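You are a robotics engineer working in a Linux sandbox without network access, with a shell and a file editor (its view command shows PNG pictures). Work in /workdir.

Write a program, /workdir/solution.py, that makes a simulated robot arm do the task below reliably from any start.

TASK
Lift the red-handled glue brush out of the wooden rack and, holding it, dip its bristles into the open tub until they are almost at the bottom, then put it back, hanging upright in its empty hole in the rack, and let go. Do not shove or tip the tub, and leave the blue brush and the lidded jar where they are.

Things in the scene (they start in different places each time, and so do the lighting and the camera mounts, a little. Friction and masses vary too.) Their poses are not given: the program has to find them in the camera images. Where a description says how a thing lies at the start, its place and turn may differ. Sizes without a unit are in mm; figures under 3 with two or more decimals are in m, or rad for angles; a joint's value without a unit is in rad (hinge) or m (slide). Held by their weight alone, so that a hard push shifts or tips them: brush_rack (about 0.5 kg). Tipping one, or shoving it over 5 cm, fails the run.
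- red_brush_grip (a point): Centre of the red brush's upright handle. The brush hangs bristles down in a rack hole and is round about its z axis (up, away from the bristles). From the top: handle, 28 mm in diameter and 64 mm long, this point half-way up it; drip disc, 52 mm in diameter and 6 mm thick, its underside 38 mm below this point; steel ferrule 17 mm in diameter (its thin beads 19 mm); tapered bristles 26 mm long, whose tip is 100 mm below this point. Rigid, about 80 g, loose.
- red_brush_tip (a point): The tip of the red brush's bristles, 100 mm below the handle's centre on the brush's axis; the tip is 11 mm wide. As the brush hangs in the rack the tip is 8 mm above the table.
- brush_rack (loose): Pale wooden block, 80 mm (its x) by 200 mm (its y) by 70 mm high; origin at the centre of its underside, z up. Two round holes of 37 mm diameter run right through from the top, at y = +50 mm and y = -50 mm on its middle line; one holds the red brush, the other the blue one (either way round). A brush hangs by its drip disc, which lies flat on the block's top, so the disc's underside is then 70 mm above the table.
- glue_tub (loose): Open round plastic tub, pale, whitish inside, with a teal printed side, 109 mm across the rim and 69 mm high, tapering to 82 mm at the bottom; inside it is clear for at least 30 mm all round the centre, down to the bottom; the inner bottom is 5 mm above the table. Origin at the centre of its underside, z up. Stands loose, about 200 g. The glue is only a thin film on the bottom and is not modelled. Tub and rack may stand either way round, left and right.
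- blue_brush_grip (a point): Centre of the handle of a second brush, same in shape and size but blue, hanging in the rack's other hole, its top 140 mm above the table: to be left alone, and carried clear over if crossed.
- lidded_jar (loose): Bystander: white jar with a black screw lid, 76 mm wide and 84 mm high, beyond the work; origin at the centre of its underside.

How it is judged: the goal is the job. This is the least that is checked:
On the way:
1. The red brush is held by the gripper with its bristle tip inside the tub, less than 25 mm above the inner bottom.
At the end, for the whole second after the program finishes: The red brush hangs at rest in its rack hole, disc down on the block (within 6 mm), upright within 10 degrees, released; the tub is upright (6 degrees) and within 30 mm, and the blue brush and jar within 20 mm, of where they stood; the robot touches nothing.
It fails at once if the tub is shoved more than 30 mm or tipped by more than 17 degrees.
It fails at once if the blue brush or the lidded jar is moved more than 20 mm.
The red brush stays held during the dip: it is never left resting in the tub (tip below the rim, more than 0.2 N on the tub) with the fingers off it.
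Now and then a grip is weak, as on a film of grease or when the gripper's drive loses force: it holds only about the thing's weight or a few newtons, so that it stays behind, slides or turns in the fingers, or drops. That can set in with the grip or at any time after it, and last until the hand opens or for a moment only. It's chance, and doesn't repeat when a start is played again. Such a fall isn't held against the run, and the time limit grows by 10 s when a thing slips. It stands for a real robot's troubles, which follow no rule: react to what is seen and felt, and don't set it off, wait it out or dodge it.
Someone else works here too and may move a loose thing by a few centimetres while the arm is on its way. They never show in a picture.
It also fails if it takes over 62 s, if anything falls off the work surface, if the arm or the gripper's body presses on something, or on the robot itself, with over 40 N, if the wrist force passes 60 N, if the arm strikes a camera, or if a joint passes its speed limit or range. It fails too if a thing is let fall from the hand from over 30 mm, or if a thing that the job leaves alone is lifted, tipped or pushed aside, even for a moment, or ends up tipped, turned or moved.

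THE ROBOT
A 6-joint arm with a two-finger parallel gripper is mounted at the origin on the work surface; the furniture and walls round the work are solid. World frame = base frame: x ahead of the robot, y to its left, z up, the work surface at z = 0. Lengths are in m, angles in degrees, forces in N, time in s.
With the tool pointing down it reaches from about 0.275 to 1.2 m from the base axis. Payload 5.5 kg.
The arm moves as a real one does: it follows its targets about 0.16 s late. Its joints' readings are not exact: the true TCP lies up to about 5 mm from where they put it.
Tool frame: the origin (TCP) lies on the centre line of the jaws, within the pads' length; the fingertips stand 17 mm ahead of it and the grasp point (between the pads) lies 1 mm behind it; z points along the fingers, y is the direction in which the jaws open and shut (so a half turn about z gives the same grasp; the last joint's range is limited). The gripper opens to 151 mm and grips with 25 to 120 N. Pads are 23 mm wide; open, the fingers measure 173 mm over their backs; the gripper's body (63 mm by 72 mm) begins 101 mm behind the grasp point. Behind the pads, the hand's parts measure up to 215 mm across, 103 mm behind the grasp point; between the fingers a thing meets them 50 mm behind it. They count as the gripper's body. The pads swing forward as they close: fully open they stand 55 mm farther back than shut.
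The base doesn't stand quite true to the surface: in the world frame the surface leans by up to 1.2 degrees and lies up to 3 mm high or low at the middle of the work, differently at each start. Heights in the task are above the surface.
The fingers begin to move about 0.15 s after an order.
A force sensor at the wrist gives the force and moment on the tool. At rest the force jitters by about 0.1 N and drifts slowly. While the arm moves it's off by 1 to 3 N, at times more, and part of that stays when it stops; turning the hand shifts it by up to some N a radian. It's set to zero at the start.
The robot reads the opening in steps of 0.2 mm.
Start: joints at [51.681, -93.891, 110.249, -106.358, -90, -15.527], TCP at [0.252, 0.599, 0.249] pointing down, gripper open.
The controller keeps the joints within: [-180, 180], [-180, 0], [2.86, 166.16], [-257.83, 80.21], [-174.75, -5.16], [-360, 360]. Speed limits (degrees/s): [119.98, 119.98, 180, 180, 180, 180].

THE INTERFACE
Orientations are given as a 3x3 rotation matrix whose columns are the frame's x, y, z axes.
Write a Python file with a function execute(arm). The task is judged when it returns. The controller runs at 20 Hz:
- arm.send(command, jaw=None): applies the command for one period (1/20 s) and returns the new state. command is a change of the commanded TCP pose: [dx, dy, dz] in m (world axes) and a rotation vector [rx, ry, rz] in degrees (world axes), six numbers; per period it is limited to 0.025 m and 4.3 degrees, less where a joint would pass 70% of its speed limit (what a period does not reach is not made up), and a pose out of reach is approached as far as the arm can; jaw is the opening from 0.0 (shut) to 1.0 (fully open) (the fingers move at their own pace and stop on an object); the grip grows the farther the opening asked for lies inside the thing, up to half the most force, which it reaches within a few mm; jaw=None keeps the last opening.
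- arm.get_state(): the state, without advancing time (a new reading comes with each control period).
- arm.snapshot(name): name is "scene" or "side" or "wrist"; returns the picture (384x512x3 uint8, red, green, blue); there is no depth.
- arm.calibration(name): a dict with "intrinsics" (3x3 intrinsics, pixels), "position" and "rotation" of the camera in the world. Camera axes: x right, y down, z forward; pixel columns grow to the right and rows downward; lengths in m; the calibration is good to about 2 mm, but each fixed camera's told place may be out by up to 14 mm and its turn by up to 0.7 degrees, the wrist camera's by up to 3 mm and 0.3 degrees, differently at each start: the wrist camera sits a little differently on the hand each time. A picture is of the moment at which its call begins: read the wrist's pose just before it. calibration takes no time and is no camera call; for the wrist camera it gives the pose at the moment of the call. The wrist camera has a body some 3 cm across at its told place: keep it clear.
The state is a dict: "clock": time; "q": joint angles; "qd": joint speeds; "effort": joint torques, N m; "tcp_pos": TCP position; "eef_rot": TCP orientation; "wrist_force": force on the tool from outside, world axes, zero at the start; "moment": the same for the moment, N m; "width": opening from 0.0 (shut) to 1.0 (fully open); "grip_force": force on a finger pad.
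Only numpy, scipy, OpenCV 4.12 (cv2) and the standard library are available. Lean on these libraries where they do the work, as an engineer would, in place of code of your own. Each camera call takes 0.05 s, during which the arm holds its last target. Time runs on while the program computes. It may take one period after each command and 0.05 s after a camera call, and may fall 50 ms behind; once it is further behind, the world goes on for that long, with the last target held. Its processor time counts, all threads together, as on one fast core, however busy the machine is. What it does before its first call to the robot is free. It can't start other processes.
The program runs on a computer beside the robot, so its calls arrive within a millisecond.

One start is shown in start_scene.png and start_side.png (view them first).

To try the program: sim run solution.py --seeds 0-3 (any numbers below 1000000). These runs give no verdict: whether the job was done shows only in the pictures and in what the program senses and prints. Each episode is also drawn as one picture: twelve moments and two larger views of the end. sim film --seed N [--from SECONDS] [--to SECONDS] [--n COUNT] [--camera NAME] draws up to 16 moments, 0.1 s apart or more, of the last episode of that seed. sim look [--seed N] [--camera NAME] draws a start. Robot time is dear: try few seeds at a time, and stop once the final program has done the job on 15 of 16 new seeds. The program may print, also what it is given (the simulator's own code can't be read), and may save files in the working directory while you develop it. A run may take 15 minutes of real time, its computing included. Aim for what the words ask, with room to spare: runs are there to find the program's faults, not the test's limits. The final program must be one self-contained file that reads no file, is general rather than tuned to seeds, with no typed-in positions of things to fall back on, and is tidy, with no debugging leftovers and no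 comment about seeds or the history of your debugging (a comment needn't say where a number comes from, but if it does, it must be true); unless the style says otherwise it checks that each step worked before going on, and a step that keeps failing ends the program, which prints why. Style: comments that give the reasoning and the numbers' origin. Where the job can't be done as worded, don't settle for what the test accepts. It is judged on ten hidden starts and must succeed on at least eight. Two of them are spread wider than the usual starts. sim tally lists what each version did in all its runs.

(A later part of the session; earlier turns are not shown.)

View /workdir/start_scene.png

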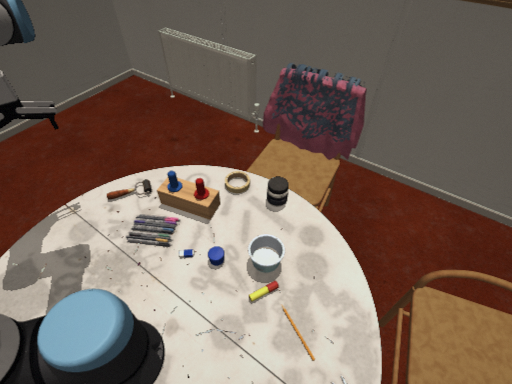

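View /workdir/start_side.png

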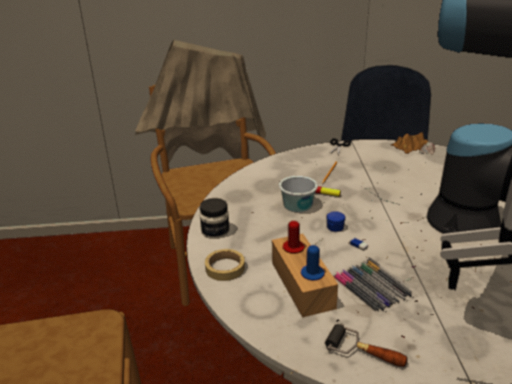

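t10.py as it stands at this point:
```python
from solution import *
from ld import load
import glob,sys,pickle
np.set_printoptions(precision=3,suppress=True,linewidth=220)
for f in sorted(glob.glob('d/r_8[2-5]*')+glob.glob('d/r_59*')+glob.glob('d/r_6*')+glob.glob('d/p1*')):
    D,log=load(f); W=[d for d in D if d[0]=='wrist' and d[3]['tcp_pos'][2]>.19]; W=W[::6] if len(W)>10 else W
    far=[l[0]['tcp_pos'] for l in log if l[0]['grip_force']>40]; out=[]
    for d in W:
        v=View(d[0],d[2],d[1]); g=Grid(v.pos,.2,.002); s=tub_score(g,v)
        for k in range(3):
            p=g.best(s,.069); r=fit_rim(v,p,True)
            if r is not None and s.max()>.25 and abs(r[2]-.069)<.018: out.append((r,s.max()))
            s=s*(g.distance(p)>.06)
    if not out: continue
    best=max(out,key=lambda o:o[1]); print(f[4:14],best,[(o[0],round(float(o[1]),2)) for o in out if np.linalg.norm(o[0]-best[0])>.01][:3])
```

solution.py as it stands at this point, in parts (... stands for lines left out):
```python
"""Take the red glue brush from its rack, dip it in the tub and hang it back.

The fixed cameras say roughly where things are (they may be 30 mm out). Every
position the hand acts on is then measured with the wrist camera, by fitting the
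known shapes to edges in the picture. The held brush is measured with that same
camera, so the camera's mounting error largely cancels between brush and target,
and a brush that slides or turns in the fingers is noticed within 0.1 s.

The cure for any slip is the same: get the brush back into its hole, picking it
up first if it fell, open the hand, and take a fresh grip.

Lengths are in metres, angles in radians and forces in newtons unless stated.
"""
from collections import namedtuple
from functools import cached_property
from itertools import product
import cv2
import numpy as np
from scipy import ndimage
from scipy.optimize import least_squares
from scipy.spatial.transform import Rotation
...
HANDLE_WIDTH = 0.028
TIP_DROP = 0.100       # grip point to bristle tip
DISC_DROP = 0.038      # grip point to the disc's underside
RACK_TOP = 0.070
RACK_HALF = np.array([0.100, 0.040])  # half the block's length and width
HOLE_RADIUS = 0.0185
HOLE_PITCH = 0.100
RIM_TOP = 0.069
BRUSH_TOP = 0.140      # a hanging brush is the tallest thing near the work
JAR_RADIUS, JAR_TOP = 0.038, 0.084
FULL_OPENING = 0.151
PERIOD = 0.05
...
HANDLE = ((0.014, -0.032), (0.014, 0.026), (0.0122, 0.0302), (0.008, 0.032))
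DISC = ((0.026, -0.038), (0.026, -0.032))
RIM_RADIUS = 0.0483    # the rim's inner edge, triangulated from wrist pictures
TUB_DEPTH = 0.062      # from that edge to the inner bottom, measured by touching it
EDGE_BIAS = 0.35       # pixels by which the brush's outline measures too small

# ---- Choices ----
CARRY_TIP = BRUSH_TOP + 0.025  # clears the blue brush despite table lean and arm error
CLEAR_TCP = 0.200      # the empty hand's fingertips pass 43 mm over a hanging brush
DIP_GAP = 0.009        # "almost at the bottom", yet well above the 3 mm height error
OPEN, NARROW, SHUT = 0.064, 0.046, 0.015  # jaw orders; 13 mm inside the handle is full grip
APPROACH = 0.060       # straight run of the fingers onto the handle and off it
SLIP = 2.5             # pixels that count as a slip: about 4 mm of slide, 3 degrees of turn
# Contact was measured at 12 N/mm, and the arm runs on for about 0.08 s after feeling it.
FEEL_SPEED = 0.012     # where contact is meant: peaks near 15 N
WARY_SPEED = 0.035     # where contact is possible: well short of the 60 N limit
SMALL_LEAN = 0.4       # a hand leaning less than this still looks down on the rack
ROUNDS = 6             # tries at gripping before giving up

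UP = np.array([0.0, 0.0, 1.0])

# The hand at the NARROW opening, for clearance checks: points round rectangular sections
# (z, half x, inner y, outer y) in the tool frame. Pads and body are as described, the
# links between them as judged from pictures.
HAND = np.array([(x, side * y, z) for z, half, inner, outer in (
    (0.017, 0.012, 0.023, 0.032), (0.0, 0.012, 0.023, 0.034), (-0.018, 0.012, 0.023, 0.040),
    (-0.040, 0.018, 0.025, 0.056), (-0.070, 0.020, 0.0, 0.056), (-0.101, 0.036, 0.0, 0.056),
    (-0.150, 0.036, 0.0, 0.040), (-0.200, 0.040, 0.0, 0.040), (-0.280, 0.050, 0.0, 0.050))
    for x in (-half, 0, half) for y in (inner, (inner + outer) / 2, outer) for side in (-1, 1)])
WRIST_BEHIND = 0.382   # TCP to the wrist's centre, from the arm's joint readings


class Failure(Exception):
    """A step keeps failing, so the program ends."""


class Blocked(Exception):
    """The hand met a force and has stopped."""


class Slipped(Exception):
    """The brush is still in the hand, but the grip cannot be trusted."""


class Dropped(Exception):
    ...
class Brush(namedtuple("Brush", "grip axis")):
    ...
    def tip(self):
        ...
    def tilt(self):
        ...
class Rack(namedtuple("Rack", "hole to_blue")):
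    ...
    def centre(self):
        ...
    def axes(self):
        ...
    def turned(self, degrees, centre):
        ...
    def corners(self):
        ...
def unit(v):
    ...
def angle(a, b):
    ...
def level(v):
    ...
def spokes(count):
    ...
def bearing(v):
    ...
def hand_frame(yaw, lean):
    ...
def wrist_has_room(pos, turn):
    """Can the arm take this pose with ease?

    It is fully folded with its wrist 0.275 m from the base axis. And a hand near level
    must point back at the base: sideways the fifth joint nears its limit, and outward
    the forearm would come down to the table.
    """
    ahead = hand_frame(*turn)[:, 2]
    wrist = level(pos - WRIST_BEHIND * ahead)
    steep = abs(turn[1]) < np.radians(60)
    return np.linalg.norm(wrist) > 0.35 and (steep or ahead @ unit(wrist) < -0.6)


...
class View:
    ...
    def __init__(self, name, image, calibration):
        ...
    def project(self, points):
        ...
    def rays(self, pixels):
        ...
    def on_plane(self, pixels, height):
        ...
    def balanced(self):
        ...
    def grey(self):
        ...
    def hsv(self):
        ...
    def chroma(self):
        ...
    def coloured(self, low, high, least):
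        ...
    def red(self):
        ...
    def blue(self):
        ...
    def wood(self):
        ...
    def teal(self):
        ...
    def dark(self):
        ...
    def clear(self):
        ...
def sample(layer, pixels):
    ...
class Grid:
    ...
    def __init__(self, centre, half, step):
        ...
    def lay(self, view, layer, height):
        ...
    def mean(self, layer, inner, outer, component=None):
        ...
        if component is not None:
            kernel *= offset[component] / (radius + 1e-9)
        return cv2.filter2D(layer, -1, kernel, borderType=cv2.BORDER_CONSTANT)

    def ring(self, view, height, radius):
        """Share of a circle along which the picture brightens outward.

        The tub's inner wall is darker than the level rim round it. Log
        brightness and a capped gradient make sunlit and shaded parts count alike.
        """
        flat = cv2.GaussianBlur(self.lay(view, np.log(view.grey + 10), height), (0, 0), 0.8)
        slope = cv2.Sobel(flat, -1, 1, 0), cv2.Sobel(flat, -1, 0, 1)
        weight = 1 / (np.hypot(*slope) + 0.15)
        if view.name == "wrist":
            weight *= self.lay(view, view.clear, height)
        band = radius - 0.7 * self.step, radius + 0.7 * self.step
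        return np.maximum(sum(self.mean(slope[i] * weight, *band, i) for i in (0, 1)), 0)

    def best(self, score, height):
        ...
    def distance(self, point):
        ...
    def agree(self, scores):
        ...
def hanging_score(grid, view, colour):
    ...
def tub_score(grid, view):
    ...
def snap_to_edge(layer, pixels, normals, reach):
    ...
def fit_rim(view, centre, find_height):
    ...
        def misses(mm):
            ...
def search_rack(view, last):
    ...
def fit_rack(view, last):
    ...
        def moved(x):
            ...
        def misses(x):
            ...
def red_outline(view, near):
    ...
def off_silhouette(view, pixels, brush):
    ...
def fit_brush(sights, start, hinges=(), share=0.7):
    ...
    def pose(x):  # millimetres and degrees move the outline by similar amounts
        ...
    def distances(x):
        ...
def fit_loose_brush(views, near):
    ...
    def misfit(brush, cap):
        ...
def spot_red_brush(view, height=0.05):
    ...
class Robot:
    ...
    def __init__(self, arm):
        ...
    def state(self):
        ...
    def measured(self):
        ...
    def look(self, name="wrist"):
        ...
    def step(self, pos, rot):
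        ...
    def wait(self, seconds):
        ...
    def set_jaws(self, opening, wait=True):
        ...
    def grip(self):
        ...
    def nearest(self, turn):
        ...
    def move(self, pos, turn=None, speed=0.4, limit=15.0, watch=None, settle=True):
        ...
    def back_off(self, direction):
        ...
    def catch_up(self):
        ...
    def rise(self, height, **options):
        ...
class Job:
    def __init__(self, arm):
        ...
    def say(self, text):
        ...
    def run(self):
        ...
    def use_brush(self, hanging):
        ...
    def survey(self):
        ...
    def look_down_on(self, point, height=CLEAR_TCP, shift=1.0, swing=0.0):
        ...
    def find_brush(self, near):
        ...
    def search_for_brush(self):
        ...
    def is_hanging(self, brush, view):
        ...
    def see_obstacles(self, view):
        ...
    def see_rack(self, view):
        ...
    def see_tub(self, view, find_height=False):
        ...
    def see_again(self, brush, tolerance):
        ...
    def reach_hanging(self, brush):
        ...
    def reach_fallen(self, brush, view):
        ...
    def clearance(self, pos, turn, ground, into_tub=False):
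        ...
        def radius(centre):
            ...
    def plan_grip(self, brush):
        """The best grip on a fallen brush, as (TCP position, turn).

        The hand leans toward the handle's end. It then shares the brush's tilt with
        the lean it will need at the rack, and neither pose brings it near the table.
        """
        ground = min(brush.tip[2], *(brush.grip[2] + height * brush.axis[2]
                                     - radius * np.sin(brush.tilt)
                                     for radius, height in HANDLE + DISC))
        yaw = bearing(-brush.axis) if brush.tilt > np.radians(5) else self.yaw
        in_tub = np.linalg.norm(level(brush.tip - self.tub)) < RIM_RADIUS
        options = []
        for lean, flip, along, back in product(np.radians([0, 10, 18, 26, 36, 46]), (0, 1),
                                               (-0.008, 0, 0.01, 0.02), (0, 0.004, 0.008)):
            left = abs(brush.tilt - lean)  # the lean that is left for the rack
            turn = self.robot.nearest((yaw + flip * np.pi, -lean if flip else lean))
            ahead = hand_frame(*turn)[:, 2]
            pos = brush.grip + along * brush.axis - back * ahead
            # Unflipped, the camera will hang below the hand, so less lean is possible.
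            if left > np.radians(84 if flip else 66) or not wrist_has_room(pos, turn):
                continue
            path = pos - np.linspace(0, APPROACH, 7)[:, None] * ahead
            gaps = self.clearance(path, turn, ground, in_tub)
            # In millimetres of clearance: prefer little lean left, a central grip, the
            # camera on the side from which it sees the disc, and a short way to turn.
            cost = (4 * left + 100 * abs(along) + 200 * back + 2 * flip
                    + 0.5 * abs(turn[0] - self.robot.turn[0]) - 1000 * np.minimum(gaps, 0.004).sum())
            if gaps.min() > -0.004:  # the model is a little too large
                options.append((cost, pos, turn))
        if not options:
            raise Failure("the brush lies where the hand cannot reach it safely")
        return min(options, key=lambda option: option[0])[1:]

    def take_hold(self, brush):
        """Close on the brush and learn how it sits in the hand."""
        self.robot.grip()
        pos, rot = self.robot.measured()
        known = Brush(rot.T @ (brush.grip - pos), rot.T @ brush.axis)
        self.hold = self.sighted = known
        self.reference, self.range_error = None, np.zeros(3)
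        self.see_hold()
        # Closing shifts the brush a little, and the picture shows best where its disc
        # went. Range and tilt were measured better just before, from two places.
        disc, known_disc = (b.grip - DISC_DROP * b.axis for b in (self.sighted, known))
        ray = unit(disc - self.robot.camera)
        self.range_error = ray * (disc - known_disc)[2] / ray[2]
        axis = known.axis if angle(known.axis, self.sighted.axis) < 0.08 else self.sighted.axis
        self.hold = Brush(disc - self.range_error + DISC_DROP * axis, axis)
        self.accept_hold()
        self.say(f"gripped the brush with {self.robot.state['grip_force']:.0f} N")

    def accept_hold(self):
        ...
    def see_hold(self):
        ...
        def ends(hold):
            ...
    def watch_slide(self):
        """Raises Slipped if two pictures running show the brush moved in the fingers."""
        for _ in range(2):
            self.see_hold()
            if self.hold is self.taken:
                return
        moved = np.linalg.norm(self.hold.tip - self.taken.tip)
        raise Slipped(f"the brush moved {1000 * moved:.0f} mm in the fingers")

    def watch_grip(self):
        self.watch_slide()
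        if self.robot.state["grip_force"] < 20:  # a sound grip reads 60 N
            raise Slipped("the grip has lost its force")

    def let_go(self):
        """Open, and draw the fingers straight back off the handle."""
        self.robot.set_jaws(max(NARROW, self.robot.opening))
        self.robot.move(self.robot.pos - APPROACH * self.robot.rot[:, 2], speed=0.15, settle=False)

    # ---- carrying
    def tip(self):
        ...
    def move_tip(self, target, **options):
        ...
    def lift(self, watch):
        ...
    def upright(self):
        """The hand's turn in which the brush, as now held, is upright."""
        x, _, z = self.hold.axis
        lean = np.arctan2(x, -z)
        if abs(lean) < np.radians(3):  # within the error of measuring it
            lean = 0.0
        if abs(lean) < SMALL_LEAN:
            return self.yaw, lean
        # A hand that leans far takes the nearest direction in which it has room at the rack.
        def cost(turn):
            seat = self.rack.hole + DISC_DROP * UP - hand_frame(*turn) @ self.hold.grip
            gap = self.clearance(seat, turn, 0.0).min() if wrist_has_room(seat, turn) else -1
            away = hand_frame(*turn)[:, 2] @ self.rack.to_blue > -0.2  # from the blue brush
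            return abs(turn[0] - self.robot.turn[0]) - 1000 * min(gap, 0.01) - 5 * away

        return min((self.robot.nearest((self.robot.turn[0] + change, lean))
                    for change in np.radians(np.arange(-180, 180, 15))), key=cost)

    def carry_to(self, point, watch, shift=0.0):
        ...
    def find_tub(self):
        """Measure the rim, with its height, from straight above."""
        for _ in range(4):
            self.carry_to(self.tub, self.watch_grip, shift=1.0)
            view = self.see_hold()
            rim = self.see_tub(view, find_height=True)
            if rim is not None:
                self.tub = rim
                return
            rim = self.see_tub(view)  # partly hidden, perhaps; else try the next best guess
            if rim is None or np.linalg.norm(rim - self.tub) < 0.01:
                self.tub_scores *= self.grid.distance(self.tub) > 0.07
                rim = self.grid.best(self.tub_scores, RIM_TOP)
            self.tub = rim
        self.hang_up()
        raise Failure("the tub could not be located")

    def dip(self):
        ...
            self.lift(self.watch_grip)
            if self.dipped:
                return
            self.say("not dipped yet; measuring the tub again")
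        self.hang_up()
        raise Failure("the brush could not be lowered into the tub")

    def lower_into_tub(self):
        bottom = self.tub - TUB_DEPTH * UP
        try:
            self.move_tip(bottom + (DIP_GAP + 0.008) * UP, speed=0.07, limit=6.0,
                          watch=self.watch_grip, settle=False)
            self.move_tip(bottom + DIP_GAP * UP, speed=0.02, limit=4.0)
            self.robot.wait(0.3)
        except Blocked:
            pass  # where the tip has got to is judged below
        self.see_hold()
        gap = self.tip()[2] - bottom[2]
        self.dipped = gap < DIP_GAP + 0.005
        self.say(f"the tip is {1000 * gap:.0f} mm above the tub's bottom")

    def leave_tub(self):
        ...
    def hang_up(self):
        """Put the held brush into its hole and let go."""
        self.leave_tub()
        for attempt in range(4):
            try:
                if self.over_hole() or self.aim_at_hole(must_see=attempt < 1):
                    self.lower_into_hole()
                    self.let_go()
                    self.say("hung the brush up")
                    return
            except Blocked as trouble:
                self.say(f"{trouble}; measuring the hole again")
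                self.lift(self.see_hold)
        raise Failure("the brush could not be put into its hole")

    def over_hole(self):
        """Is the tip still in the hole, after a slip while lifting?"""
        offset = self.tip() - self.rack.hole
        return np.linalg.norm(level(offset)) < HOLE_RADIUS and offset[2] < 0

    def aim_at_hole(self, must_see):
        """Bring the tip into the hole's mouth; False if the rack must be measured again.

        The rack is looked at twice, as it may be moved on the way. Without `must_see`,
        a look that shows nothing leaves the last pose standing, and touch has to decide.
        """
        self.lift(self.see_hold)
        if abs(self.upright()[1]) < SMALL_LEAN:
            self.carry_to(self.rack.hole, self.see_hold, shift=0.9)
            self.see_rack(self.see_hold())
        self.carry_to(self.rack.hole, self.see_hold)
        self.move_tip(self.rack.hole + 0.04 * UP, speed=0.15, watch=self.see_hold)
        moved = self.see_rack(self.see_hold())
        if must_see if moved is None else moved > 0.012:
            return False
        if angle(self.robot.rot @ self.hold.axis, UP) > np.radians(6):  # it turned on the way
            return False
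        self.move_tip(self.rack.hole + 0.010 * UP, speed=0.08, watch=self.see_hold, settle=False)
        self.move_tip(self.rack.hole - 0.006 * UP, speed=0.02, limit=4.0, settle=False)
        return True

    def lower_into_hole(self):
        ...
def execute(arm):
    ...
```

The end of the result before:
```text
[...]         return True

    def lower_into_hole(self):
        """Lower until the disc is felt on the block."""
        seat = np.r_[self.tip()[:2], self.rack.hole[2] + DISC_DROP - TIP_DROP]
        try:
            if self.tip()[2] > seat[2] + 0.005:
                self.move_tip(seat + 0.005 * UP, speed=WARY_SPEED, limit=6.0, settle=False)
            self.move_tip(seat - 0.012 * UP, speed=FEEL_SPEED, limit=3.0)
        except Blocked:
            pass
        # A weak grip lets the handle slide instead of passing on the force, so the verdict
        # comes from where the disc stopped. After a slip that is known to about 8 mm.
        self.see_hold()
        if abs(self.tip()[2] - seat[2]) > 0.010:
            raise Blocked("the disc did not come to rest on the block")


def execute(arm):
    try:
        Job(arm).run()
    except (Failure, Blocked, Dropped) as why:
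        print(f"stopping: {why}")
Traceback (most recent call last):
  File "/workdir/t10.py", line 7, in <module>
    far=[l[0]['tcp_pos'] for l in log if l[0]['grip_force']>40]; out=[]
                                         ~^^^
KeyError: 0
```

```bash
cd /workdir; sed -i "s/    far=\[l.*; out=\[\]/    out=[]/" t10.py; python3 t10.py; sed -n 362,860p solution.py
```

```text
_179921443 (array([0.532, 0.273, 0.067]), np.float32(0.85147965)) [(array([0.639, 0.132, 0.068]), 0.42)]
_179921443 (array([0.649, 0.127, 0.052]), np.float32(0.43612134)) [(array([0.371, 0.214, 0.067]), 0.26)]
_179921443 (array([0.52 , 0.22 , 0.062]), np.float32(0.8999467)) []
_179921445 (array([0.452, 0.122, 0.066]), np.float32(0.64934397)) []
5926686526 (array([ 0.446, -0.149,  0.071]), np.float32(0.91325986)) [(array([ 0.384, -0.018,  0.063]), 0.46), (array([0.635, 0.111, 0.059]), 0.36), (array([0.634, 0.111, 0.059]), 0.36)]
5929358440 (array([0.534, 0.272, 0.067]), np.float32(0.8274986)) [(array([0.636, 0.107, 0.051]), 0.4), (array([0.634, 0.124, 0.066]), 0.42), (array([0.371, 0.288, 0.073]), 0.31)]
5939562912 (array([0.514, 0.167, 0.071]), np.float32(0.91803193)) [(array([0.632, 0.119, 0.056]), 0.38), (array([0.634, 0.12 , 0.051]), 0.38), (array([0.363, 0.211, 0.074]), 0.28)]
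6051621089 (array([ 0.463, -0.131,  0.067]), np.float32(0.84738564)) [(array([0.628, 0.116, 0.056]), 0.37), (array([0.629, 0.117, 0.054]), 0.39), (array([0.626, 0.114, 0.057]), 0.27)]
6092125739 (array([0.45 , 0.126, 0.066]), np.float32(0.8964735)) [(array([0.635, 0.109, 0.058]), 0.41)]
6122317745 (array([ 0.459, -0.242,  0.066]), np.float32(0.90473866)) [(array([0.339, 0.256, 0.066]), 0.33), (array([0.341, 0.255, 0.076]), 0.33), (array([0.353, 0.197, 0.064]), 0.29)]
6133320330 (array([ 0.439, -0.157,  0.062]), np.float32(0.86010754)) [(array([0.35 , 0.189, 0.061]), 0.36), (array([0.616, 0.116, 0.07 ]), 0.27), (array([0.625, 0.127, 0.063]), 0.48)]
6164086303 (array([0.449, 0.095, 0.067]), np.float32(0.8969669)) [(array([0.625, 0.117, 0.065]), 0.3), (array([0.627, 0.128, 0.058]), 0.34), (array([0.336, 0.24 , 0.062]), 0.37)]
8238982408 (array([0.464, 0.076, 0.066]), np.float32(0.84875107)) [(array([0.49 , 0.131, 0.054]), 0.44), (array([0.49 , 0.132, 0.053]), 0.44), (array([0.488, 0.141, 0.055]), 0.57)]
8251798725 (array([ 0.571, -0.129,  0.072]), np.float32(0.85418147)) [(array([0.376, 0.265, 0.056]), 0.33), (array([0.645, 0.135, 0.055]), 0.27), (array([ 0.572, -0.042,  0.076]), 0.34)]
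8252398482 (array([ 0.497, -0.179,  0.071]), np.float32(0.9152446)) [(array([0.632, 0.149, 0.074]), 0.28), (array([0.634, 0.133, 0.079]), 0.32), (array([0.637, 0.119, 0.052]), 0.32)]
8272425033 (array([0.58 , 0.221, 0.062]), np.float32(0.91054523)) [(array([0.629, 0.132, 0.064]), 0.33), (array([0.63 , 0.132, 0.065]), 0.32), (array([ 0.626, -0.001,  0.062]), 0.46)]
8355585677 (array([0.484, 0.121, 0.066]), np.float32(0.906039)) [(array([0.642, 0.125, 0.052]), 0.31), (array([0.337, 0.246, 0.065]), 0.34), (array([0.642, 0.126, 0.054]), 0.3)]
8376869928 (array([0.631, 0.004, 0.068]), np.float32(0.90343785)) [(array([0.515, 0.062, 0.074]), 0.34), (array([0.651, 0.122, 0.06 ]), 0.32), (array([0.524, 0.045, 0.077]), 0.31)]
8380966036 (array([ 0.531, -0.127,  0.067]), np.float32(0.8843175)) [(array([0.358, 0.217, 0.063]), 0.3), (array([0.373, 0.274, 0.07 ]), 0.35), (array([0.617, 0.141, 0.077]), 0.42)]
8392795868 (array([ 0.496, -0.248,  0.065]), np.float32(0.897562)) [(array([0.637, 0.106, 0.053]), 0.27), (array([0.636, 0.11 , 0.055]), 0.36), (array([0.635, 0.11 , 0.054]), 0.36)]
8479782722 (array([ 0.493, -0.23 ,  0.066]), np.float32(0.88443863)) [(array([0.639, 0.141, 0.07 ]), 0.39), (array([0.635, 0.122, 0.055]), 0.42), (array([0.636, 0.119, 0.056]), 0.32)]
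8505035657 (array([ 0.488, -0.007,  0.066]), np.float32(0.913015)) [(array([0.627, 0.115, 0.064]), 0.32), (array([0.63 , 0.117, 0.058]), 0.32)]
8515522178 (array([ 0.499, -0.071,  0.071]), np.float32(0.8567992)) [(array([0.631, 0.122, 0.054]), 0.37), (array([0.357, 0.2  , 0.063]), 0.33), (array([0.632, 0.132, 0.052]), 0.39)]
8564703675 (array([ 0.628, -0.174,  0.063]), np.float32(0.8746871)) [(array([0.633, 0.126, 0.069]), 0.42), (array([0.632, 0.142, 0.056]), 0.38), (array([0.366, 0.225, 0.069]), 0.29)]
        fit = least_squares(misses, 1000 * centre[:free], loss="cauchy", f_scale=0.5)
        centre = np.r_[fit.x / 1000, centre[free:]]
    on_circle = np.sum(np.abs(fit.fun) < 1.2)
    needed = 55 if find_height else 20  # a short arc tells little about size, so about height
    return centre if on_circle >= max(needed, 0.5 * visible.sum()) else None


def search_rack(view, last):
    """The pose near the last one at which the borders of the block's top and foot are wood."""
    grid = Grid(last.centre, 0.20, 0.003)
    votes = (2 * view.wood - 1) * view.clear  # for, against, or hidden
    votes = sum(grid.lay(view, votes, last.hole[2] - drop) for drop in (0, RACK_TOP))
    offsets = Grid((0, 0), 0.111, grid.step).xy
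    too_far = grid.distance(last.centre) > 0.085
    options = []
    for degrees in range(-25, 26, 5):
        axes = last.turned(degrees, last.centre).axes[:, :2]
        inset = (RACK_HALF - np.abs(offsets @ axes.T)).min(-1)
        border = ((inset > 0) & (inset < 0.006)).astype(np.float32)
        score = cv2.filter2D(votes, -1, border / border.sum()) - 9 * too_far
        options.append((score.max(), last.turned(degrees, grid.best(score, last.hole[2]))))
    return max(options, key=lambda option: option[0])[1]


def fit_rack(view, last):
    """The rack's pose from its outline, or None.

    The hole itself is a poor mark: the brush hides it, and it looks dark or bright
    as the light falls. Wood against table is a change of colour, in shadow as well.
    """
    rack = search_rack(view, last)
    red, _, blue = cv2.split(np.log(view.balanced + 8))
    not_wood = -np.clip(red - blue, 0.05, 0.5)
    for reach in (6.0, 3.0, 2.0):
        corners = view.project(rack.corners())
        first = cv2.convexHull(corners.astype(np.float32), returnPoints=False)[:, 0]
        second = np.roll(first, -1)
        # Every 3 pixels along the outline, note which two corners the point lies between.
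        counts = (np.linalg.norm(corners[second] - corners[first], axis=1) / 3).astype(int)
        shares = np.concatenate([(np.arange(n) + 0.5) / max(n, 1) for n in counts])[:, None]
        first, second = np.repeat(first, counts), np.repeat(second, counts)
        along = corners[second] - corners[first]
        pixels, normals = corners[first] + shares * along, unit(along[:, ::-1] * [1, -1])
        edges, strength = snap_to_edge(not_wood, pixels, normals, reach)
        visible = sample(view.clear, pixels[None])[0] > 0.99
        keep = visible & (strength > 0.008)
        if keep.sum() < 20:
            return None

        def moved(x):
            return rack.turned(x[2], rack.centre + np.r_[x[:2], 0] / 1000)

        def misses(x):
            corners = view.project(moved(x).corners())
            along = unit(corners[second] - corners[first])
            return np.sum((edges - corners[first]) * along[:, ::-1] * [1, -1], axis=1)[keep]

        fit = least_squares(misses, np.zeros(3), loss="cauchy", f_scale=0.7)
        rack = moved(fit.x)
    # Edges in two directions must agree, or the block could slide along the one seen.
    agreeing = normals[keep][np.abs(fit.fun) < 1.5]
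    pinned = np.linalg.eigvalsh(agreeing.T @ agreeing)[0] > 5
    return rack if pinned and len(agreeing) > 0.55 * visible.sum() else None


def red_outline(view, near):
    """Sub-pixel outline of the red thing near a point, without the parts fingers cut off."""
    reach = 0.075 * view.lens[0, 0] / np.linalg.norm(near - view.pos)
    window = np.zeros_like(view.red)
    cv2.circle(window, view.project(near).astype(int).tolist(), int(reach), 1, -1)
    core = view.hsv[0][view.red * window > 0]
    if len(core) < 100:
        return np.zeros((0, 2))
    # Haze on the lens pales the brush and shifts its hue, so the limits follow the picture.
    mask = view.coloured(-15, np.clip(np.percentile(core, 30) + 8, 8, 16), 0.25) * window
    mask = cv2.morphologyEx(mask.astype(np.uint8), cv2.MORPH_OPEN, np.ones((3, 3)))
    mask = cv2.morphologyEx(mask, cv2.MORPH_CLOSE, np.ones((5, 5)))
    contours = cv2.findContours(mask, cv2.RETR_EXTERNAL, cv2.CHAIN_APPROX_NONE)[0]
    if not contours:
        return np.zeros((0, 2))
    pixels = max(contours, key=cv2.contourArea)[:, 0].astype(float)
    along = ndimage.gaussian_filter1d(pixels, 2, axis=0, order=1, mode="wrap")
    normals = unit(np.c_[-along[:, 1], along[:, 0]])
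    edges, strength = snap_to_edge(view.balanced, pixels + 0.8 * normals, normals, 2.0)
    either_side = np.array([edges - 2 * normals, edges + 2.5 * normals])
    (inside, beyond), (_, colour) = sample(view.grey, either_side), sample(view.chroma, either_side)
    finger = (beyond < inside + 6) & (colour < 25)  # colourless, and no brighter than the brush
    return (edges + EDGE_BIAS * normals)[~finger & (strength > 1.5)]


def off_silhouette(view, pixels, brush):
    """Signed distances in pixels from the outlines that handle and disc would have.

    Both are convex, so the distance is the most by which a pixel passes any tangent.
    The smaller of the two is the distance from the brush's outline.
    """
    across = unit(np.cross(brush.axis, view.rot[:, 0] + 0.3 * view.rot[:, 1]))
    circle = spokes(24)[:, :2] @ np.array([across, np.cross(brush.axis, across)])
    u, v = unit(view.project(brush.grip) - view.project(brush.tip))
    directions = spokes(48)[:, :2] @ np.array([[u, v], [-v, u]])
    distances = []
    for part in (HANDLE, DISC):
        hull = view.project(np.vstack([brush.grip + h * brush.axis + r * circle for r, h in part]))
        distances.append((pixels @ directions.T - (hull @ directions.T).max(0)).max(1))
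    return np.array(distances)


def fit_brush(sights, start, hinges=(), share=0.7):
    """Fit the brush to (view, outline) pairs; None if it explains less than `share` of any.

    The brush may turn only about the axes in `hinges`.
    """
    hinges = np.reshape(hinges, (-1, 3))

    def pose(x):  # millimetres and degrees move the outline by similar amounts
        turn = Rotation.from_rotvec(x[3:] @ hinges, degrees=True)
        return Brush(x[:3] / 1000, turn.apply(start.axis))

    def distances(x):
        return np.hstack([off_silhouette(*sight, pose(x)) for sight in sights])

    x = np.r_[1000 * start.grip, np.zeros(len(hinges))]
    ends = np.cumsum([len(outline) for _, outline in sights])
    used = np.ones(ends[-1], bool)
    for stray in (3.0, 1.3):  # pixels; the second pass is without the stray points
        if used.sum() < 40:
            return None
        x = least_squares(lambda x: distances(x).min(0)[used], x,
                          loss="cauchy", f_scale=stray / 2, ftol=2e-3, max_nfev=15).x
        apart = distances(x)
        used = np.abs(apart.min(0)) < stray
    on_handle, on_disc = np.sum(np.abs(apart[:, used]) < 1.3, axis=1)
    whole = on_disc >= 20 and on_handle >= (8 if len(hinges) else 0)  # a tilt takes both to show
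    explained = all(part.mean() > share for part in np.split(used, ends[:-1]))
    return pose(x) if whole and explained else None


def fit_loose_brush(views, near):
    """The brush's pose, however it lies, from wrist views taken apart; or None."""
    sights = [(view, red_outline(view, near)) for view in views]
    if min(len(outline) for _, outline in sights) < 40:
        return None
    # The rays through the outlines' middles cross about 10 mm below the grip point.
    rays = [view.rays(outline.mean(0)) for view, outline in sights]
    across = [np.eye(3) - np.outer(ray, ray) for ray in rays]
    middle = np.linalg.solve(sum(across), sum(a @ view.pos for a, view in zip(across, views)))
    axes = [UP] + [np.cos(tilt) * UP + np.sin(tilt) * way
                   for tilt in np.radians([25, 50, 75, 100]) for way in spokes(16)]

    def misfit(brush, cap):
        return sum(np.minimum(np.abs(off_silhouette(view, outline[::2], brush).min(0)), cap).mean()
                   for view, outline in sights)

    starts = sorted((Brush(middle + 0.01 * axis, axis) for axis in axes),
                    key=lambda brush: misfit(brush, 8))
    fits = []
    for start in starts[:6]:
        side = unit(np.cross(start.axis, [0.6, 0.8, 0.1]))
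        # A fallen brush may be partly hidden, or touch another red thing.
        brush = fit_brush(sights, start, [side, np.cross(start.axis, side)], share=0.45)
        if brush is not None:
            fits.append((misfit(brush, 2), brush))
            if fits[-1][0] < 0.5 * len(sights):  # within half a pixel: no need to try more
                break
    return min(fits, key=lambda fit: fit[0])[1] if fits else None


def spot_red_brush(view, height=0.05):
    """Rough place of the largest red patch that could be the brush; or None.

    From any side its red parts cover at least 21 cm2; half of that is asked for.
    """
    mask = cv2.morphologyEx(view.red.astype(np.uint8), cv2.MORPH_OPEN, np.ones((3, 3)))
    _, _, stats, middles = cv2.connectedComponentsWithStats(mask)
    places = view.on_plane(middles[1:], height)
    depths = (places - view.pos) @ view.rot[:, 2]
    areas = stats[1:, cv2.CC_STAT_AREA] * (depths / view.lens[0, 0]) ** 2
    radii = np.hypot(places[:, 0], places[:, 1])
    areas *= (areas > 0.001) & (areas < 0.008) & (depths > 0) & (radii > 0.275) & (radii < 1.0)
    return places[np.argmax(areas)] if areas.any() else None


# ---------------------------------------------------------------- the arm

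class Robot:
    """Smooth straight moves with a force guard; keeps count of the commanded pose.

    The jaws always stay level, so an orientation is a `turn`: (yaw, lean).
    """

    def __init__(self, arm):
        self.arm = arm
        self.opening = FULL_OPENING
        self.pos, self.rot = self.measured()
        self.turn = np.array([bearing(self.rot[:, 0]), 0.0])
        camera = arm.calibration("wrist")["position"]
        self.camera = self.rot.T @ (camera - self.pos)  # in the tool frame

    @property
    def state(self):
        return self.arm.get_state()

    def measured(self):
        state = self.state
        return np.array(state["tcp_pos"]), np.array(state["eef_rot"])

    def look(self, name="wrist"):
        calibration = self.arm.calibration(name)
        return View(name, self.arm.snapshot(name), calibration)

    def step(self, pos, rot):
        change = Rotation.from_matrix(rot @ self.rot.T).as_rotvec(degrees=True)
        self.arm.send(np.r_[pos - self.pos, change], self.opening / FULL_OPENING)
        self.pos, self.rot = pos, rot

    def wait(self, seconds):
        for _ in range(round(seconds / PERIOD)):
            self.step(self.pos, self.rot)

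    def set_jaws(self, opening, wait=True):
        """The fingers start 0.15 s late and were timed at 160 mm/s."""
        travel = abs(opening - self.state["width"] * FULL_OPENING)
        self.opening = opening
        self.wait(travel / 0.16 + (0.25 if wait else 0))

    def grip(self):
        """Close, slowly at the last: the pads swing forward and would ram the brush down."""
        self.set_jaws(HANDLE_WIDTH + 0.006, wait=False)
        for self.opening in np.arange(self.opening, HANDLE_WIDTH - 0.007, -0.002):
            self.wait(PERIOD)
        self.opening = SHUT
        self.wait(0.3)

    def nearest(self, turn):
        """The same orientation by the shortest way that leaves the last joint in range.

        That joint reads about the base angle minus the yaw, and may reach 360 degrees.
        """
        yaws = turn[0] + 2 * np.pi * np.arange(-2, 3)
        yaws = yaws[np.abs(yaws) < np.radians(260)]
        return np.array([yaws[np.argmin(np.abs(yaws - self.turn[0]))], turn[1]])

    def move(self, pos, turn=None, speed=0.4, limit=15.0, watch=None, settle=True):
        """Go straight to a pose, calling `watch`, which takes a picture, after each step.

        Raises Blocked if the wrist force grows by `limit`; the default is well above
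        the sensor's 3 N error in motion.
        """
        pos0, turn0 = self.pos, self.turn
        turn = turn0 if turn is None else self.nearest(turn)
        tick = 2 * PERIOD if watch else PERIOD
        # Steps stay within the controller's 25 mm and 4.3 degrees; ramps last up to 0.5 s.
        count = 1 + int(max(np.linalg.norm(pos - pos0) / min(speed * tick, 0.023),
                            np.linalg.norm(turn - turn0) / np.radians(4.0)))
        ramp = np.hanning(2 + int(np.ceil(min(0.5, 2.5 * speed, count * tick) / tick)))[1:-1]
        progress = np.cumsum(np.convolve(np.ones(count), ramp))
        progress = np.r_[progress / progress[-1], np.ones(round(0.3 / tick) if settle else 0)]
        rest = np.array(self.state["wrist_force"])
        for share in progress:
            self.turn = turn0 + share * (turn - turn0)
            self.step(pos0 + share * (pos - pos0), hand_frame(*self.turn))
            force = self.state["wrist_force"]
            if min(np.linalg.norm(force - rest), np.linalg.norm(force)) > limit:
                self.back_off(unit(pos0 - pos))
                raise Blocked("met something in the way")
            if watch:
                watch()
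        if settle:
            self.catch_up()

    def back_off(self, direction):
        """Pull the target, which runs ahead of the arm, back to just short of the contact."""
        target = self.measured()[0] + 0.0005 * direction
        for _ in range(5):
            gap = target - self.pos
            self.step(self.pos + unit(gap) * min(np.linalg.norm(gap), 0.023), self.rot)

    def catch_up(self):
        """The controller drops motion that it cannot make in time; make up for that."""
        pos, rot = self.pos, self.rot
        for _ in range(4):
            actual, turned = self.measured()
            owed = Rotation.from_matrix(rot @ turned.T).as_rotvec()
            if np.linalg.norm(pos - actual) < 0.003 and np.linalg.norm(owed) < 0.015:
                return
            if np.abs(self.state["qd"]).max() < 1.0:  # at rest, so this is not just lag
                self.pos, self.rot = actual, turned
                for share in np.linspace(0.1, 1, 10):
                    self.step(actual + share * (pos - actual),
                              Rotation.from_rotvec(share * owed).as_matrix() @ turned)
            self.wait(0.25)
        self.pos, self.rot = self.measured()
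        raise Blocked("could not reach a pose")

    def rise(self, height, **options):
        if self.pos[2] < height - 0.002:
            self.move(np.r_[self.pos[:2], height], settle=False, **options)


# ---------------------------------------------------------------- the job

class Job:
    def __init__(self, arm):
        self.robot = Robot(arm)
        self.dipped = False
        self.top_known = False  # whether the wrist camera has measured the rack's height
        # The held brush in the tool frame: now, and when it was gripped.
        self.hold = self.taken = None         # best estimates
        self.sighted = self.reference = None  # as single pictures show it
        self.range_error = None               # such a picture's error along the line of sight
        self.survey()

    def say(self, text):
        print(f"{self.robot.state['clock']:5.1f} s  {text}")

    def run(self):
        near = self.rack.hole + DISC_DROP * UP
        for _ in range(ROUNDS):
            brush, view = self.find_brush(near)
            hanging = self.is_hanging(brush, view)
            if hanging and self.dipped:
                self.say("done: the brush has been dipped and hangs in its hole")
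                return
            try:
                reached = self.reach_hanging(brush) if hanging else self.reach_fallen(brush, view)
            except Blocked as trouble:
                self.say(f"{trouble}; measuring the brush again")
                self.let_go()
                near = brush.grip
                continue
            try:
                self.take_hold(reached)
                self.use_brush(hanging)
                near = self.rack.hole + DISC_DROP * UP
            except Dropped:
                self.say("the brush is not in the fingers; looking for it")
                self.let_go()
                near = None
        raise Failure(f"the job was not finished in {ROUNDS} tries")

    def use_brush(self, hanging):
        """Lift the gripped brush, dip it if the grip is good, and hang it up."""
        try:
            self.lift(self.watch_grip)
            if hanging:
                self.dip()
        except (Slipped, Blocked) as trouble:
            self.say(f"{trouble}; taking the brush to the rack")
        self.hang_up()

    # ---- finding things

    def survey(self):
        """Rough places from the fixed cameras, searched over the reach ahead of the robot."""
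        views = [self.robot.look(name) for name in ("scene", "side")]
        self.grid = grid = Grid((0.6, 0.0), 0.6, 0.003)
        radius = grid.distance(np.zeros(2))
        reachable = (radius > 0.33) & (radius < 1.0) & (grid.xy[..., 0] > radius / 2)
        red = grid.agree([hanging_score(grid, view, view.red) for view in views]) * reachable
        blue = grid.agree([hanging_score(grid, view, view.blue) for view in views])
        red *= np.maximum(grid.mean(blue, HOLE_PITCH - 0.01, HOLE_PITCH + 0.01), 0) ** 0.25
        if red.max() < 0.1:
            raise Failure("no red brush is to be seen in a rack")
        hole = grid.best(red, RACK_TOP)
        blue *= np.abs(grid.distance(hole) - HOLE_PITCH) < 0.035
        to_blue = unit(grid.best(blue, RACK_TOP) - hole)
        self.rack = Rack(hole, to_blue)
        # The jaws open across the rack, away from the blue brush: the nearer of two ways.
        self.yaw = bearing(to_blue * np.copysign(1, to_blue @ self.robot.rot[:, 0]))
        self.tub_scores = grid.agree([tub_score(grid, view) for view in views]) * reachable
        self.tub = grid.best(self.tub_scores, RIM_TOP)
        # The jar only has to be kept clear of. It is the black thing both cameras see.
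        black = [grid.mean(grid.lay(view, view.dark, JAR_TOP / 2), 0, JAR_RADIUS) for view in views]
        self.jar = grid.best(black[0] * black[1] * reachable, JAR_TOP)

    def look_down_on(self, point, height=CLEAR_TCP, shift=1.0, swing=0.0):
        """A picture with the camera (shift 1) or the empty hand (shift 0) over a point."""
        turn = self.yaw + swing, 0.0
        camera = level(hand_frame(*turn) @ self.robot.camera)
        self.robot.rise(CLEAR_TCP - 0.03)
        self.robot.move(np.r_[point[:2], height] - shift * camera, turn)
        return self.robot.look()

    def find_brush(self, near):
        """Measure the free brush from two places; gives it and a view of its surroundings."""
        self.robot.opening = OPEN
        for swing in (0.0, 0.0, 0.9, -0.9, 0.0):  # other sides, if something hides the brush
            if near is None:
                near = self.search_for_brush()
            first = self.look_down_on(near, swing=swing)
            near = spot_red_brush(first, near[2])
            if near is not None:
                second = self.look_down_on(near, shift=0.0, swing=swing)
                brush = fit_loose_brush([first, second], near)
                if brush is not None:
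                    return brush, first
                near = spot_red_brush(second, near[2])  # it may have been moved, or be rolling
        raise Failure("the red brush could not be located")

    def search_for_brush(self):
        """Look from high up, above the hand's place and then above rack and tub."""
        for place in (self.robot.pos, self.rack.hole, self.tub):
            spot = spot_red_brush(self.look_down_on(place, height=0.32, shift=0.5))
            for name in ("side", "scene"):
                if spot is None:
                    spot = spot_red_brush(self.robot.look(name))
            if spot is not None:
                return spot
        raise Failure("the red brush is nowhere to be seen")

    def is_hanging(self, brush, view):
        """Is the brush upright in its hole, with its disc on the block?"""
        disc = brush.grip - DISC_DROP * UP
        upright = brush.tilt < np.radians(8)
        # Table, arm and camera errors together put a true height out by up to 18 mm.
        if not self.top_known and upright and abs(disc[2] - RACK_TOP) < 0.018:
            self.rack, self.top_known = self.rack._replace(hole=disc), True
        if not self.top_known:
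            return False
        # The ferrule has 9 mm of play; a rack that is not made out may have been moved.
        play = 0.06 if self.see_rack(view) is None else 0.015
        offset = disc - self.rack.hole
        return upright and abs(offset[2]) < 0.005 and np.linalg.norm(level(offset)) < play

    def see_obstacles(self, view):
        """Improve the places of tub and jar, if they are in the picture."""
        rim = self.see_tub(view)
        if rim is not None:
            self.tub = rim
        grid = Grid(self.jar, 0.09, 0.002)
        lid = grid.ring(view, JAR_TOP, JAR_RADIUS) * (grid.distance(self.jar) < 0.045)
        if lid.max() > 0.5:
            self.jar = grid.best(lid, JAR_TOP)

    def see_rack(self, view):
        """Update the rack's pose; give how far its hole moved, or None if it was not seen."""
        rack = fit_rack(view, self.rack)
        if rack is None:
            return None
        moved = np.linalg.norm(rack.hole - self.rack.hole)
        self.rack = rack
        return moved

    def see_tub(self, view, find_height=False):
        grid = Grid(self.tub, 0.10, 0.002)
        score = tub_score(grid, view)
        if score.max() < 0.25:
            return None
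        rim = fit_rim(view, grid.best(score, self.tub[2]), find_height)
        return rim if rim is not None and abs(rim[2] - RIM_TOP) < 0.018 else None

    # ---- gripping

    def see_again(self, brush, tolerance):
        """Measure the brush on the way to it. Raises Blocked if it has moved."""
        view = self.robot.look()
        seen = fit_brush([(view, red_outline(view, brush.grip))], brush, share=0.5)
        # One picture tells direction well but range poorly, so only direction is compared.
        ray = unit(brush.grip - view.pos)
        if seen is None or np.linalg.norm(np.cross(seen.grip - brush.grip, ray)) > tolerance:
            raise Blocked("the brush is not where it was")
        return seen

    def reach_hanging(self, brush):
        """Lower the open fingers round the handle."""
        brush = Brush(brush.grip, UP)
        for above in (0.058, 0.0):  # at 58 mm the fingertips are just over the handle
            self.robot.move(brush.grip + above * UP, (self.yaw, 0.0), speed=0.08, limit=6.0)
            self.see_again(brush, 0.006)
        return brush

    def reach_fallen(self, brush, view):
        """Put the fingers round the handle of a brush that lies or leans somewhere."""
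        if not self.top_known:  # it cannot have fallen yet
            raise Blocked("the brush does not seem to hang in the rack")
        self.say(f"the brush lies {np.degrees(brush.tilt):.0f} degrees from upright")
        self.see_obstacles(view)
        pos, turn = self.plan_grip(brush)
        _, across, ahead = hand_frame(*turn).T
        self.robot.opening = NARROW
        start = pos - APPROACH * ahead
        self.robot.move(np.r_[start[:2], CLEAR_TCP], turn, settle=False)
        self.robot.move(start, speed=0.2)
        # With the hand turned round, the camera's mounting error counts twice.
        shift = across * ((self.see_again(brush, 0.014).grip - brush.grip) @ across)
        try:
            self.robot.move(pos + shift, speed=WARY_SPEED, limit=5.0)
        except Blocked:
            if np.linalg.norm(self.robot.pos - pos) > 0.009:  # else the pads reach far enough
                raise
        return brush._replace(grip=brush.grip + shift)

    def clearance(self, pos, turn, ground, into_tub=False):
        """Roughly the gaps from the hand at a pose to rack, blue brush, tub, jar and ground."""
        camera = self.robot.camera + 0.02 * np.r_[np.eye(3), -np.eye(3)]
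        points = np.reshape(pos, (-1, 1, 3)) + np.r_[HAND, camera] @ hand_frame(*turn).T
        points = points.reshape(-1, 3)

        def radius(centre):
```

```bash
cd /workdir; python3 - <<'E'
exec(open('ed.py').read())
cut("    def see_tub","    # ---- gripping",'''    def see_tub(self, view, whole=False):
        """The centre of the tub's rim, or None; with its height, if the `whole` rim shows.

        In wrist pictures a whole rim scored over 0.8, and two thirds of one about 0.6.
        Tape rolls, pens and shadows mostly stayed under 0.5.
        """
        grid = Grid(self.tub, 0.10, 0.002)
        score = tub_score(grid, view)
        if score.max() < (0.62 if whole else 0.35):
            return None
        rim = fit_rim(view, grid.best(score, self.tub[2]), find_height=whole)
        return rim if rim is not None and abs(rim[2] - RIM_TOP) < 0.018 else None

''')
rep("self.see_tub(view, find_height=True)","self.see_tub(view, whole=True)")
rep('''        """Measure the rim, with its height, from straight above."""
        for _ in range(4):''','''        """Measure the rim, with its height, from straight above."""
        for _ in range(6):''')
rep('''            self.lift(self.watch_grip)
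            if self.dipped:
                return
''','''            self.lift(self.watch_grip)
            rim = self.see_tub(self.see_hold())
            if rim is not None and np.linalg.norm(rim - self.tub) > 0.03:
                self.dipped = False  # the tub was moved, perhaps from under the brush
            if self.dipped:
                return
''')
rep('''    def let_go(self):''','''    def watch_sag(self):
        """Raises Blocked if a sliding brush is about to hang too low to pass the blue one."""
        length = np.linalg.norm(self.hold.tip)
        self.see_hold()
        if np.linalg.norm(self.hold.tip) > length + 0.002 and self.tip()[2] < BRUSH_TOP + 0.01:
            raise Blocked("the brush has slid down")

    def let_go(self):''')
rep("self.carry_to(self.rack.hole, self.see_hold, shift=0.9)","self.carry_to(self.rack.hole, self.watch_sag, shift=0.9)")
rep("        self.carry_to(self.rack.hole, self.see_hold)\n","        self.carry_to(self.rack.hole, self.watch_sag)\n")
rep('''        length = np.linalg.norm(self.hold.tip)
        self.see_hold()
        if np.linalg.norm(self.hold.tip) > length + 0.002 and self.tip()[2] < BRUSH_TOP + 0.01:
''','''        self.see_hold()
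        if self.tip()[2] < BRUSH_TOP + 0.01:
''')
rep("is noticed within 0.1 s.","is noticed as it happens.")
rep('''# "almost at the bottom", yet well above the 3 mm height error''','''# "almost at the bottom", with room for a few mm of height error''')
rep("peaks near 15 N","the force then peaks below 20 N")
rep("Pads and body are as described, the\n# links between them as judged from pictures.","Pads and body are as described, the\n# rest is judged from pictures.")
rep('''"""The hand met a force and has stopped."""''','''"""A move was stopped by a force, or by things not being where they were."""''')
rep('''        The tub's inner wall is darker than the level rim round it. Log
        brightness and a capped gradient make sunlit and shaded parts count alike.''','''        The tub's inner wall is darker than its rim, and the jar's lid than the table.
        Log brightness and a capped gradient make lit and shaded parts count alike.''')
rep('''    """Can the arm take this pose with ease?

    It is fully folded with its wrist 0.275 m from the base axis. And''','''    """Can the arm take this pose with ease?

    Its reach begins with the wrist 0.275 m from the base axis. And''')
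rep('''            cost = (4 * left + 100 * abs(along) + 200 * back + 2 * flip
                    + 0.5 * abs(turn[0] - self.robot.turn[0]) - 1000 * np.minimum(gaps, 0.004).sum())''','''            cost = (4 * left + 100 * abs(along) + 200 * back + 2 * flip
                    + 0.5 * abs(turn[0] - self.robot.turn[0])
                    - 1000 * np.minimum(gaps, 0.004).sum())''')
rep('''            return self.yaw, lean
        # A hand''','''            return self.yaw, lean

        # A hand''')
rep('''        for self.opening in np.arange(self.opening, HANDLE_WIDTH - 0.007, -0.002):
            self.wait(PERIOD)''','''        while self.opening > HANDLE_WIDTH - 0.006:
            self.opening -= 0.002
            self.wait(PERIOD)''')
rep('''        if must_see if moved is None else moved > 0.012:
            return False''','''        if (moved is None and must_see) or (moved is not None and moved > 0.012):
            return False''')
rep("def over_hole(self):","def in_hole(self):"); rep("self.over_hole()","self.in_hole()")
rep('''    def watch_grip(self):
''','''    def watch_grip(self):
        """Also raises Slipped if the drive goes weak, before anything has moved."""
''')
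rep('''    def lower_into_tub(self):
''','''    def lower_into_tub(self):
        """Lower the tip to DIP_GAP, slowly at the last in case the bottom comes early."""
''')
rep('''    def run(self):
''','''    def run(self):
        """Each round starts by measuring the free brush, which is also the final check."""
''')
save()
E
awk 'length>100{print FILENAME": "FNR}' solution.py; python3 -m pyflakes solution.py 2>/dev/null; python3 replay.py 0 d/r_82389* d/r_85647* d/r_6092*
. ./mk.sh; mk slide "J.dipped and dt>0.05" 27.3 1;  mk droptub "dt<0.02 and tip[2]<0.11" 30 8; mk stay "dh<0.02 and tip[2]<0.02" 28.2 999
sim run t_slide.py --seeds 32 | cut -c1-200;  sim run t_droptub.py --seeds 18 | cut -c1-200; sim run t_stay.py --seeds 33 | cut -c1-200
```

```text
8238982408 True tilt 1.2 [ 524.1 -134.8  109.6] jar [690.   9.] tub [471.  75.] rerr -4.6 dev [0. 0. 0.] [122, 0] 0.03
8564703675 True tilt 1.2 [529.2 131.7 102.8] jar [669.   3.] tub [ 636. -174.] rerr -4.3 dev [0. 0. 0.] [197, 0] 0.031
6092125739 True tilt 0.9 [ 582.9 -212.   110. ] jar [678. -24.] tub [450. 153.] rerr -1.4 dev [0. 0. 0.] [90, 0] 0.025
seed 32: ran (37.29 s, 0.84 s of it while the program computed)
  peaks (forces smoothed over 0.04 s; joint_speed as a share of its limit): {'wrist_N': 17.0, 'joint_speed': 0.48}
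  printed:
      7.0 s  gripped the brush with 10 N
      7.1 s  the grip has lost its force; taking the brush to the rack
      into hole Brush(grip=array([-0.0012, -0.001 ,  0.0005]), axis=array([-0.0004,  0.001 , -1.    ])) [83.2902  0.    ]
      seat err 1.015512414102665
     10.0 s  hung the brush up
     14.8 s  gripped the brush with 59 N
     22.5 s  the tip is 9 mm above the tub's bottom
    INJECT at 24.78 [0.4926 0.1936 0.165 ]
      into hole Brush(grip=array([-0.001 , -0.0008,  0.0005]), axis=array([-0.0004,  0.0009, -1.    ])) [83.2902  0.    ]
      seat err -1.2870971850997281
     33.8 s  hung the brush up
     35.4 s  done: the brush has been dipped and hangs in its hole
    /workdir/d/r_9138415415.pkl
seed 32 drawn, picture: /workdir/pics/film_44_32.png
1 run
seed 18: stopped at 62.00 s: out of time (62.0 s, 0.4 s of it while the program computed)
  peaks (forces smoothed over 0.04 s; joint_speed as a share of its limit): {'wrist_N': 12.22, 'joint_speed': 0.54}
  printed:
      7.0 s  gripped the brush with 59 N
    INJECT at 11.99 [0.475  0.2011 0.1035]
     12.2 s  the grip has lost its force; taking the brush to the rack
     12.9 s  the brush is not in the fingers; looking for it
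     16.6 s  the brush lies 45 degrees from upright
      brush Brush(grip=array([0.5027, 0.231 , 0.0772]), axis=array([0.4509, 0.5483, 0.7043])) tub [0.4758 0.2038 0.0695] jar [ 0.669 -0.003  0.084] Rack(hole=array([ 0.5412, -0.1775,  0.0726]), to_blu
      plan [0.5117 0.242  0.0913] [230.565  26.   ] [0.213  0.2648 0.0045 0.191  0.0707]
     22.9 s  gripped the brush with 60 N
      into hole Brush(grip=array([0.0012, 0.0001, 0.0191]), axis=array([-0.3295, -0.0001, -0.9441])) [ 75.9638 -19.2394]
      seat err -0.755161101288912
     41.2 s  hung the brush up
     46.0 s  gripped the brush with 59 N
     53.9 s  the tip is 9 mm above the tub's bottom
      into hole Brush(grip=array([-0.0007,  0.0004,  0.0006]), axis=array([-0.0005,  0.0011, -1.    ])) [75.9638  0.    ]
    /workdir/d/r_9510642382.pkl
seed 18 drawn, picture: /workdir/pics/film_45_18.png
1 run
seed 33: ran (37.15 s, 0.85 s of it while the program computed)
  peaks (forces smoothed over 0.04 s; joint_speed as a share of its limit): {'wrist_N': 12.74, 'joint_speed': 0.5}
  printed:
      7.2 s  gripped the brush with 59 N
    INJECT at 7.16 [ 0.495  -0.176   0.0073]
      7.4 s  the grip has lost its force; taking the brush to the rack
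      into hole Brush(grip=array([-0.0013, -0.0007,  0.0148]), axis=array([ 0.0358,  0.0009, -0.9994])) [79.992  0.   ]
      seat err 2.1586870193788243
      9.9 s  hung the brush up
     14.6 s  gripped the brush with 59 N
     22.4 s  the tip is 9 mm above the tub's bottom
      into hole Brush(grip=array([-0.0019, -0.0007,  0.0005]), axis=array([-0.0005,  0.0009, -1.    ])) [79.992  0.   ]
      seat err 0.19582118031481743
     33.6 s  hung the brush up
     35.3 s  done: the brush has been dipped and hangs in its hole
    /workdir/d/r_9699982025.pkl
seed 33 drawn, picture: /workdir/pics/film_46_33.png
1 run
```

```bash
cd /workdir; python3 - <<'E'
exec(open('ed.py').read())
rep('''        # The jaws open across the rack, away from the blue brush: the nearer of two ways.
        self.yaw = bearing(to_blue * np.copysign(1, to_blue @ self.robot.rot[:, 0]))
''','''        self.rack_bearing = bearing(to_blue)
''')
rep('''    def say(self, text):''','''    @property
    def yaw(self):
        """Jaws across the rack, so they open clear of the blue brush: the nearer of two ways."""
        half_turns = round((self.robot.turn[0] - self.rack_bearing) / np.pi)
        return self.rack_bearing + half_turns * np.pi

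    def say(self, text):''')
save()
E
. ./mk.sh; mk droptub "dt<0.02 and tip[2]<0.11" 30 8; sim run t_droptub.py --seeds 18 | cut -c1-160;  sim run solution.py --seeds 1000-1007 | grep -v drawn
```

```text
seed 18: ran (63.11 s, 1.46 s of it while the program computed)
  peaks (forces smoothed over 0.04 s; joint_speed as a share of its limit): {'wrist_N': 16.52, 'joint_speed': 0.53}
  printed:
      7.0 s  gripped the brush with 59 N
    INJECT at 11.98 [0.475  0.2011 0.1036]
     12.2 s  the grip has lost its force; taking the brush to the rack
     12.9 s  the brush is not in the fingers; looking for it
     16.7 s  the brush lies 46 degrees from upright
      brush Brush(grip=array([0.5024, 0.2308, 0.0769]), axis=array([0.4527, 0.5517, 0.7004])) tub [0.4756 0.2035 0.0696] jar [ 0.669 -0.003  0.084] Rack(hole=ar
      plan [0.5115 0.2418 0.0909] [230.6289  26.    ] [0.2128 0.2647 0.004  0.191  0.0703]
     23.0 s  gripped the brush with 60 N
      into hole Brush(grip=array([0.0011, 0.0001, 0.0191]), axis=array([-0.3347, -0.0001, -0.9423])) [255.9638 -19.5536]
      seat err -1.2071841296218273
     35.2 s  hung the brush up
     40.0 s  gripped the brush with 59 N
     48.5 s  the tip is 9 mm above the tub's bottom
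      into hole Brush(grip=array([-0.0013, -0.0004,  0.0007]), axis=array([ 0.0001, -0.0012, -1.    ])) [255.9638   0.    ]
      seat err 0.3086933597839653
     59.2 s  hung the brush up
     60.9 s  done: the brush has been dipped and hangs in its hole
    /workdir/d/r_77840459.pkl
seed 18 drawn, picture: /workdir/pics/film_47_18.png
1 run
seed 1000: ran (29.45 s, 0.25 s of it while the program computed)
  peaks (forces smoothed over 0.04 s; joint_speed as a share of its limit): {'wrist_N': 16.02, 'joint_speed': 0.42}
  printed:
      7.2 s  gripped the brush with 59 N
     15.1 s  the tip is 9 mm above the tub's bottom
     26.5 s  hung the brush up
     28.1 s  done: the brush has been dipped and hangs in its hole
seed 1001: ran (27.92 s, 0.33 s of it while the program computed)
  peaks (forces smoothed over 0.04 s; joint_speed as a share of its limit): {'wrist_N': 16.62, 'joint_speed': 0.44}
  printed:
      6.7 s  gripped the brush with 59 N
     14.8 s  the tip is 9 mm above the tub's bottom
     25.0 s  hung the brush up
     26.6 s  done: the brush has been dipped and hangs in its hole
seed 1002: ran (29.3 s, 0.2 s of it while the program computed)
  peaks (forces smoothed over 0.04 s; joint_speed as a share of its limit): {'wrist_N': 16.4, 'joint_speed': 0.47}
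  printed:
      7.1 s  gripped the brush with 60 N
     15.7 s  the tip is 9 mm above the tub's bottom
     26.4 s  hung the brush up
     28.0 s  done: the brush has been dipped and hangs in its hole
seed 1003: ran (27.91 s, 0.21 s of it while the program computed)
  peaks (forces smoothed over 0.04 s; joint_speed as a share of its limit): {'wrist_N': 18.8, 'joint_speed': 0.42}
  printed:
      6.7 s  gripped the brush with 60 N
     14.9 s  the tip is 9 mm above the tub's bottom
     25.0 s  hung the brush up
     26.6 s  done: the brush has been dipped and hangs in its hole
seed 1004: ran (27.92 s, 0.33 s of it while the program computed)
  peaks (forces smoothed over 0.04 s; joint_speed as a share of its limit): {'wrist_N': 15.95, 'joint_speed': 0.42}
  printed:
      6.6 s  gripped the brush with 59 N
     14.9 s  the tip is 9 mm above the tub's bottom
     25.0 s  hung the brush up
     26.6 s  done: the brush has been dipped and hangs in its hole
seed 1005: ran (27.78 s, 0.33 s of it while the program computed)
  peaks (forces smoothed over 0.04 s; joint_speed as a share of its limit): {'wrist_N': 18.16, 'joint_speed': 0.38}
  printed:
      6.4 s  gripped the brush with 60 N
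     14.7 s  the tip is 9 mm above the tub's bottom
     24.9 s  hung the brush up
     26.5 s  done: the brush has been dipped and hangs in its hole
seed 1006: ran (28.81 s, 0.36 s of it while the program computed)
  peaks (forces smoothed over 0.04 s; joint_speed as a share of its limit): {'wrist_N': 16.51, 'joint_speed': 0.51}
  printed:
      7.4 s  gripped the brush with 59 N
     14.9 s  the tip is 9 mm above the tub's bottom
     25.9 s  hung the brush up
     27.5 s  done: the brush has been dipped and hangs in its hole
seed 1007: ran (29.69 s, 0.24 s of it while the program computed)
  peaks (forces smoothed over 0.04 s; joint_speed as a share of its limit): {'wrist_N': 15.91, 'joint_speed': 0.47}
  printed:
      7.4 s  gripped the brush with 59 N
     15.4 s  the tip is 9 mm above the tub's bottom
     26.7 s  hung the brush up
     28.4 s  done: the brush has been dipped and hangs in its hole
8 run
```

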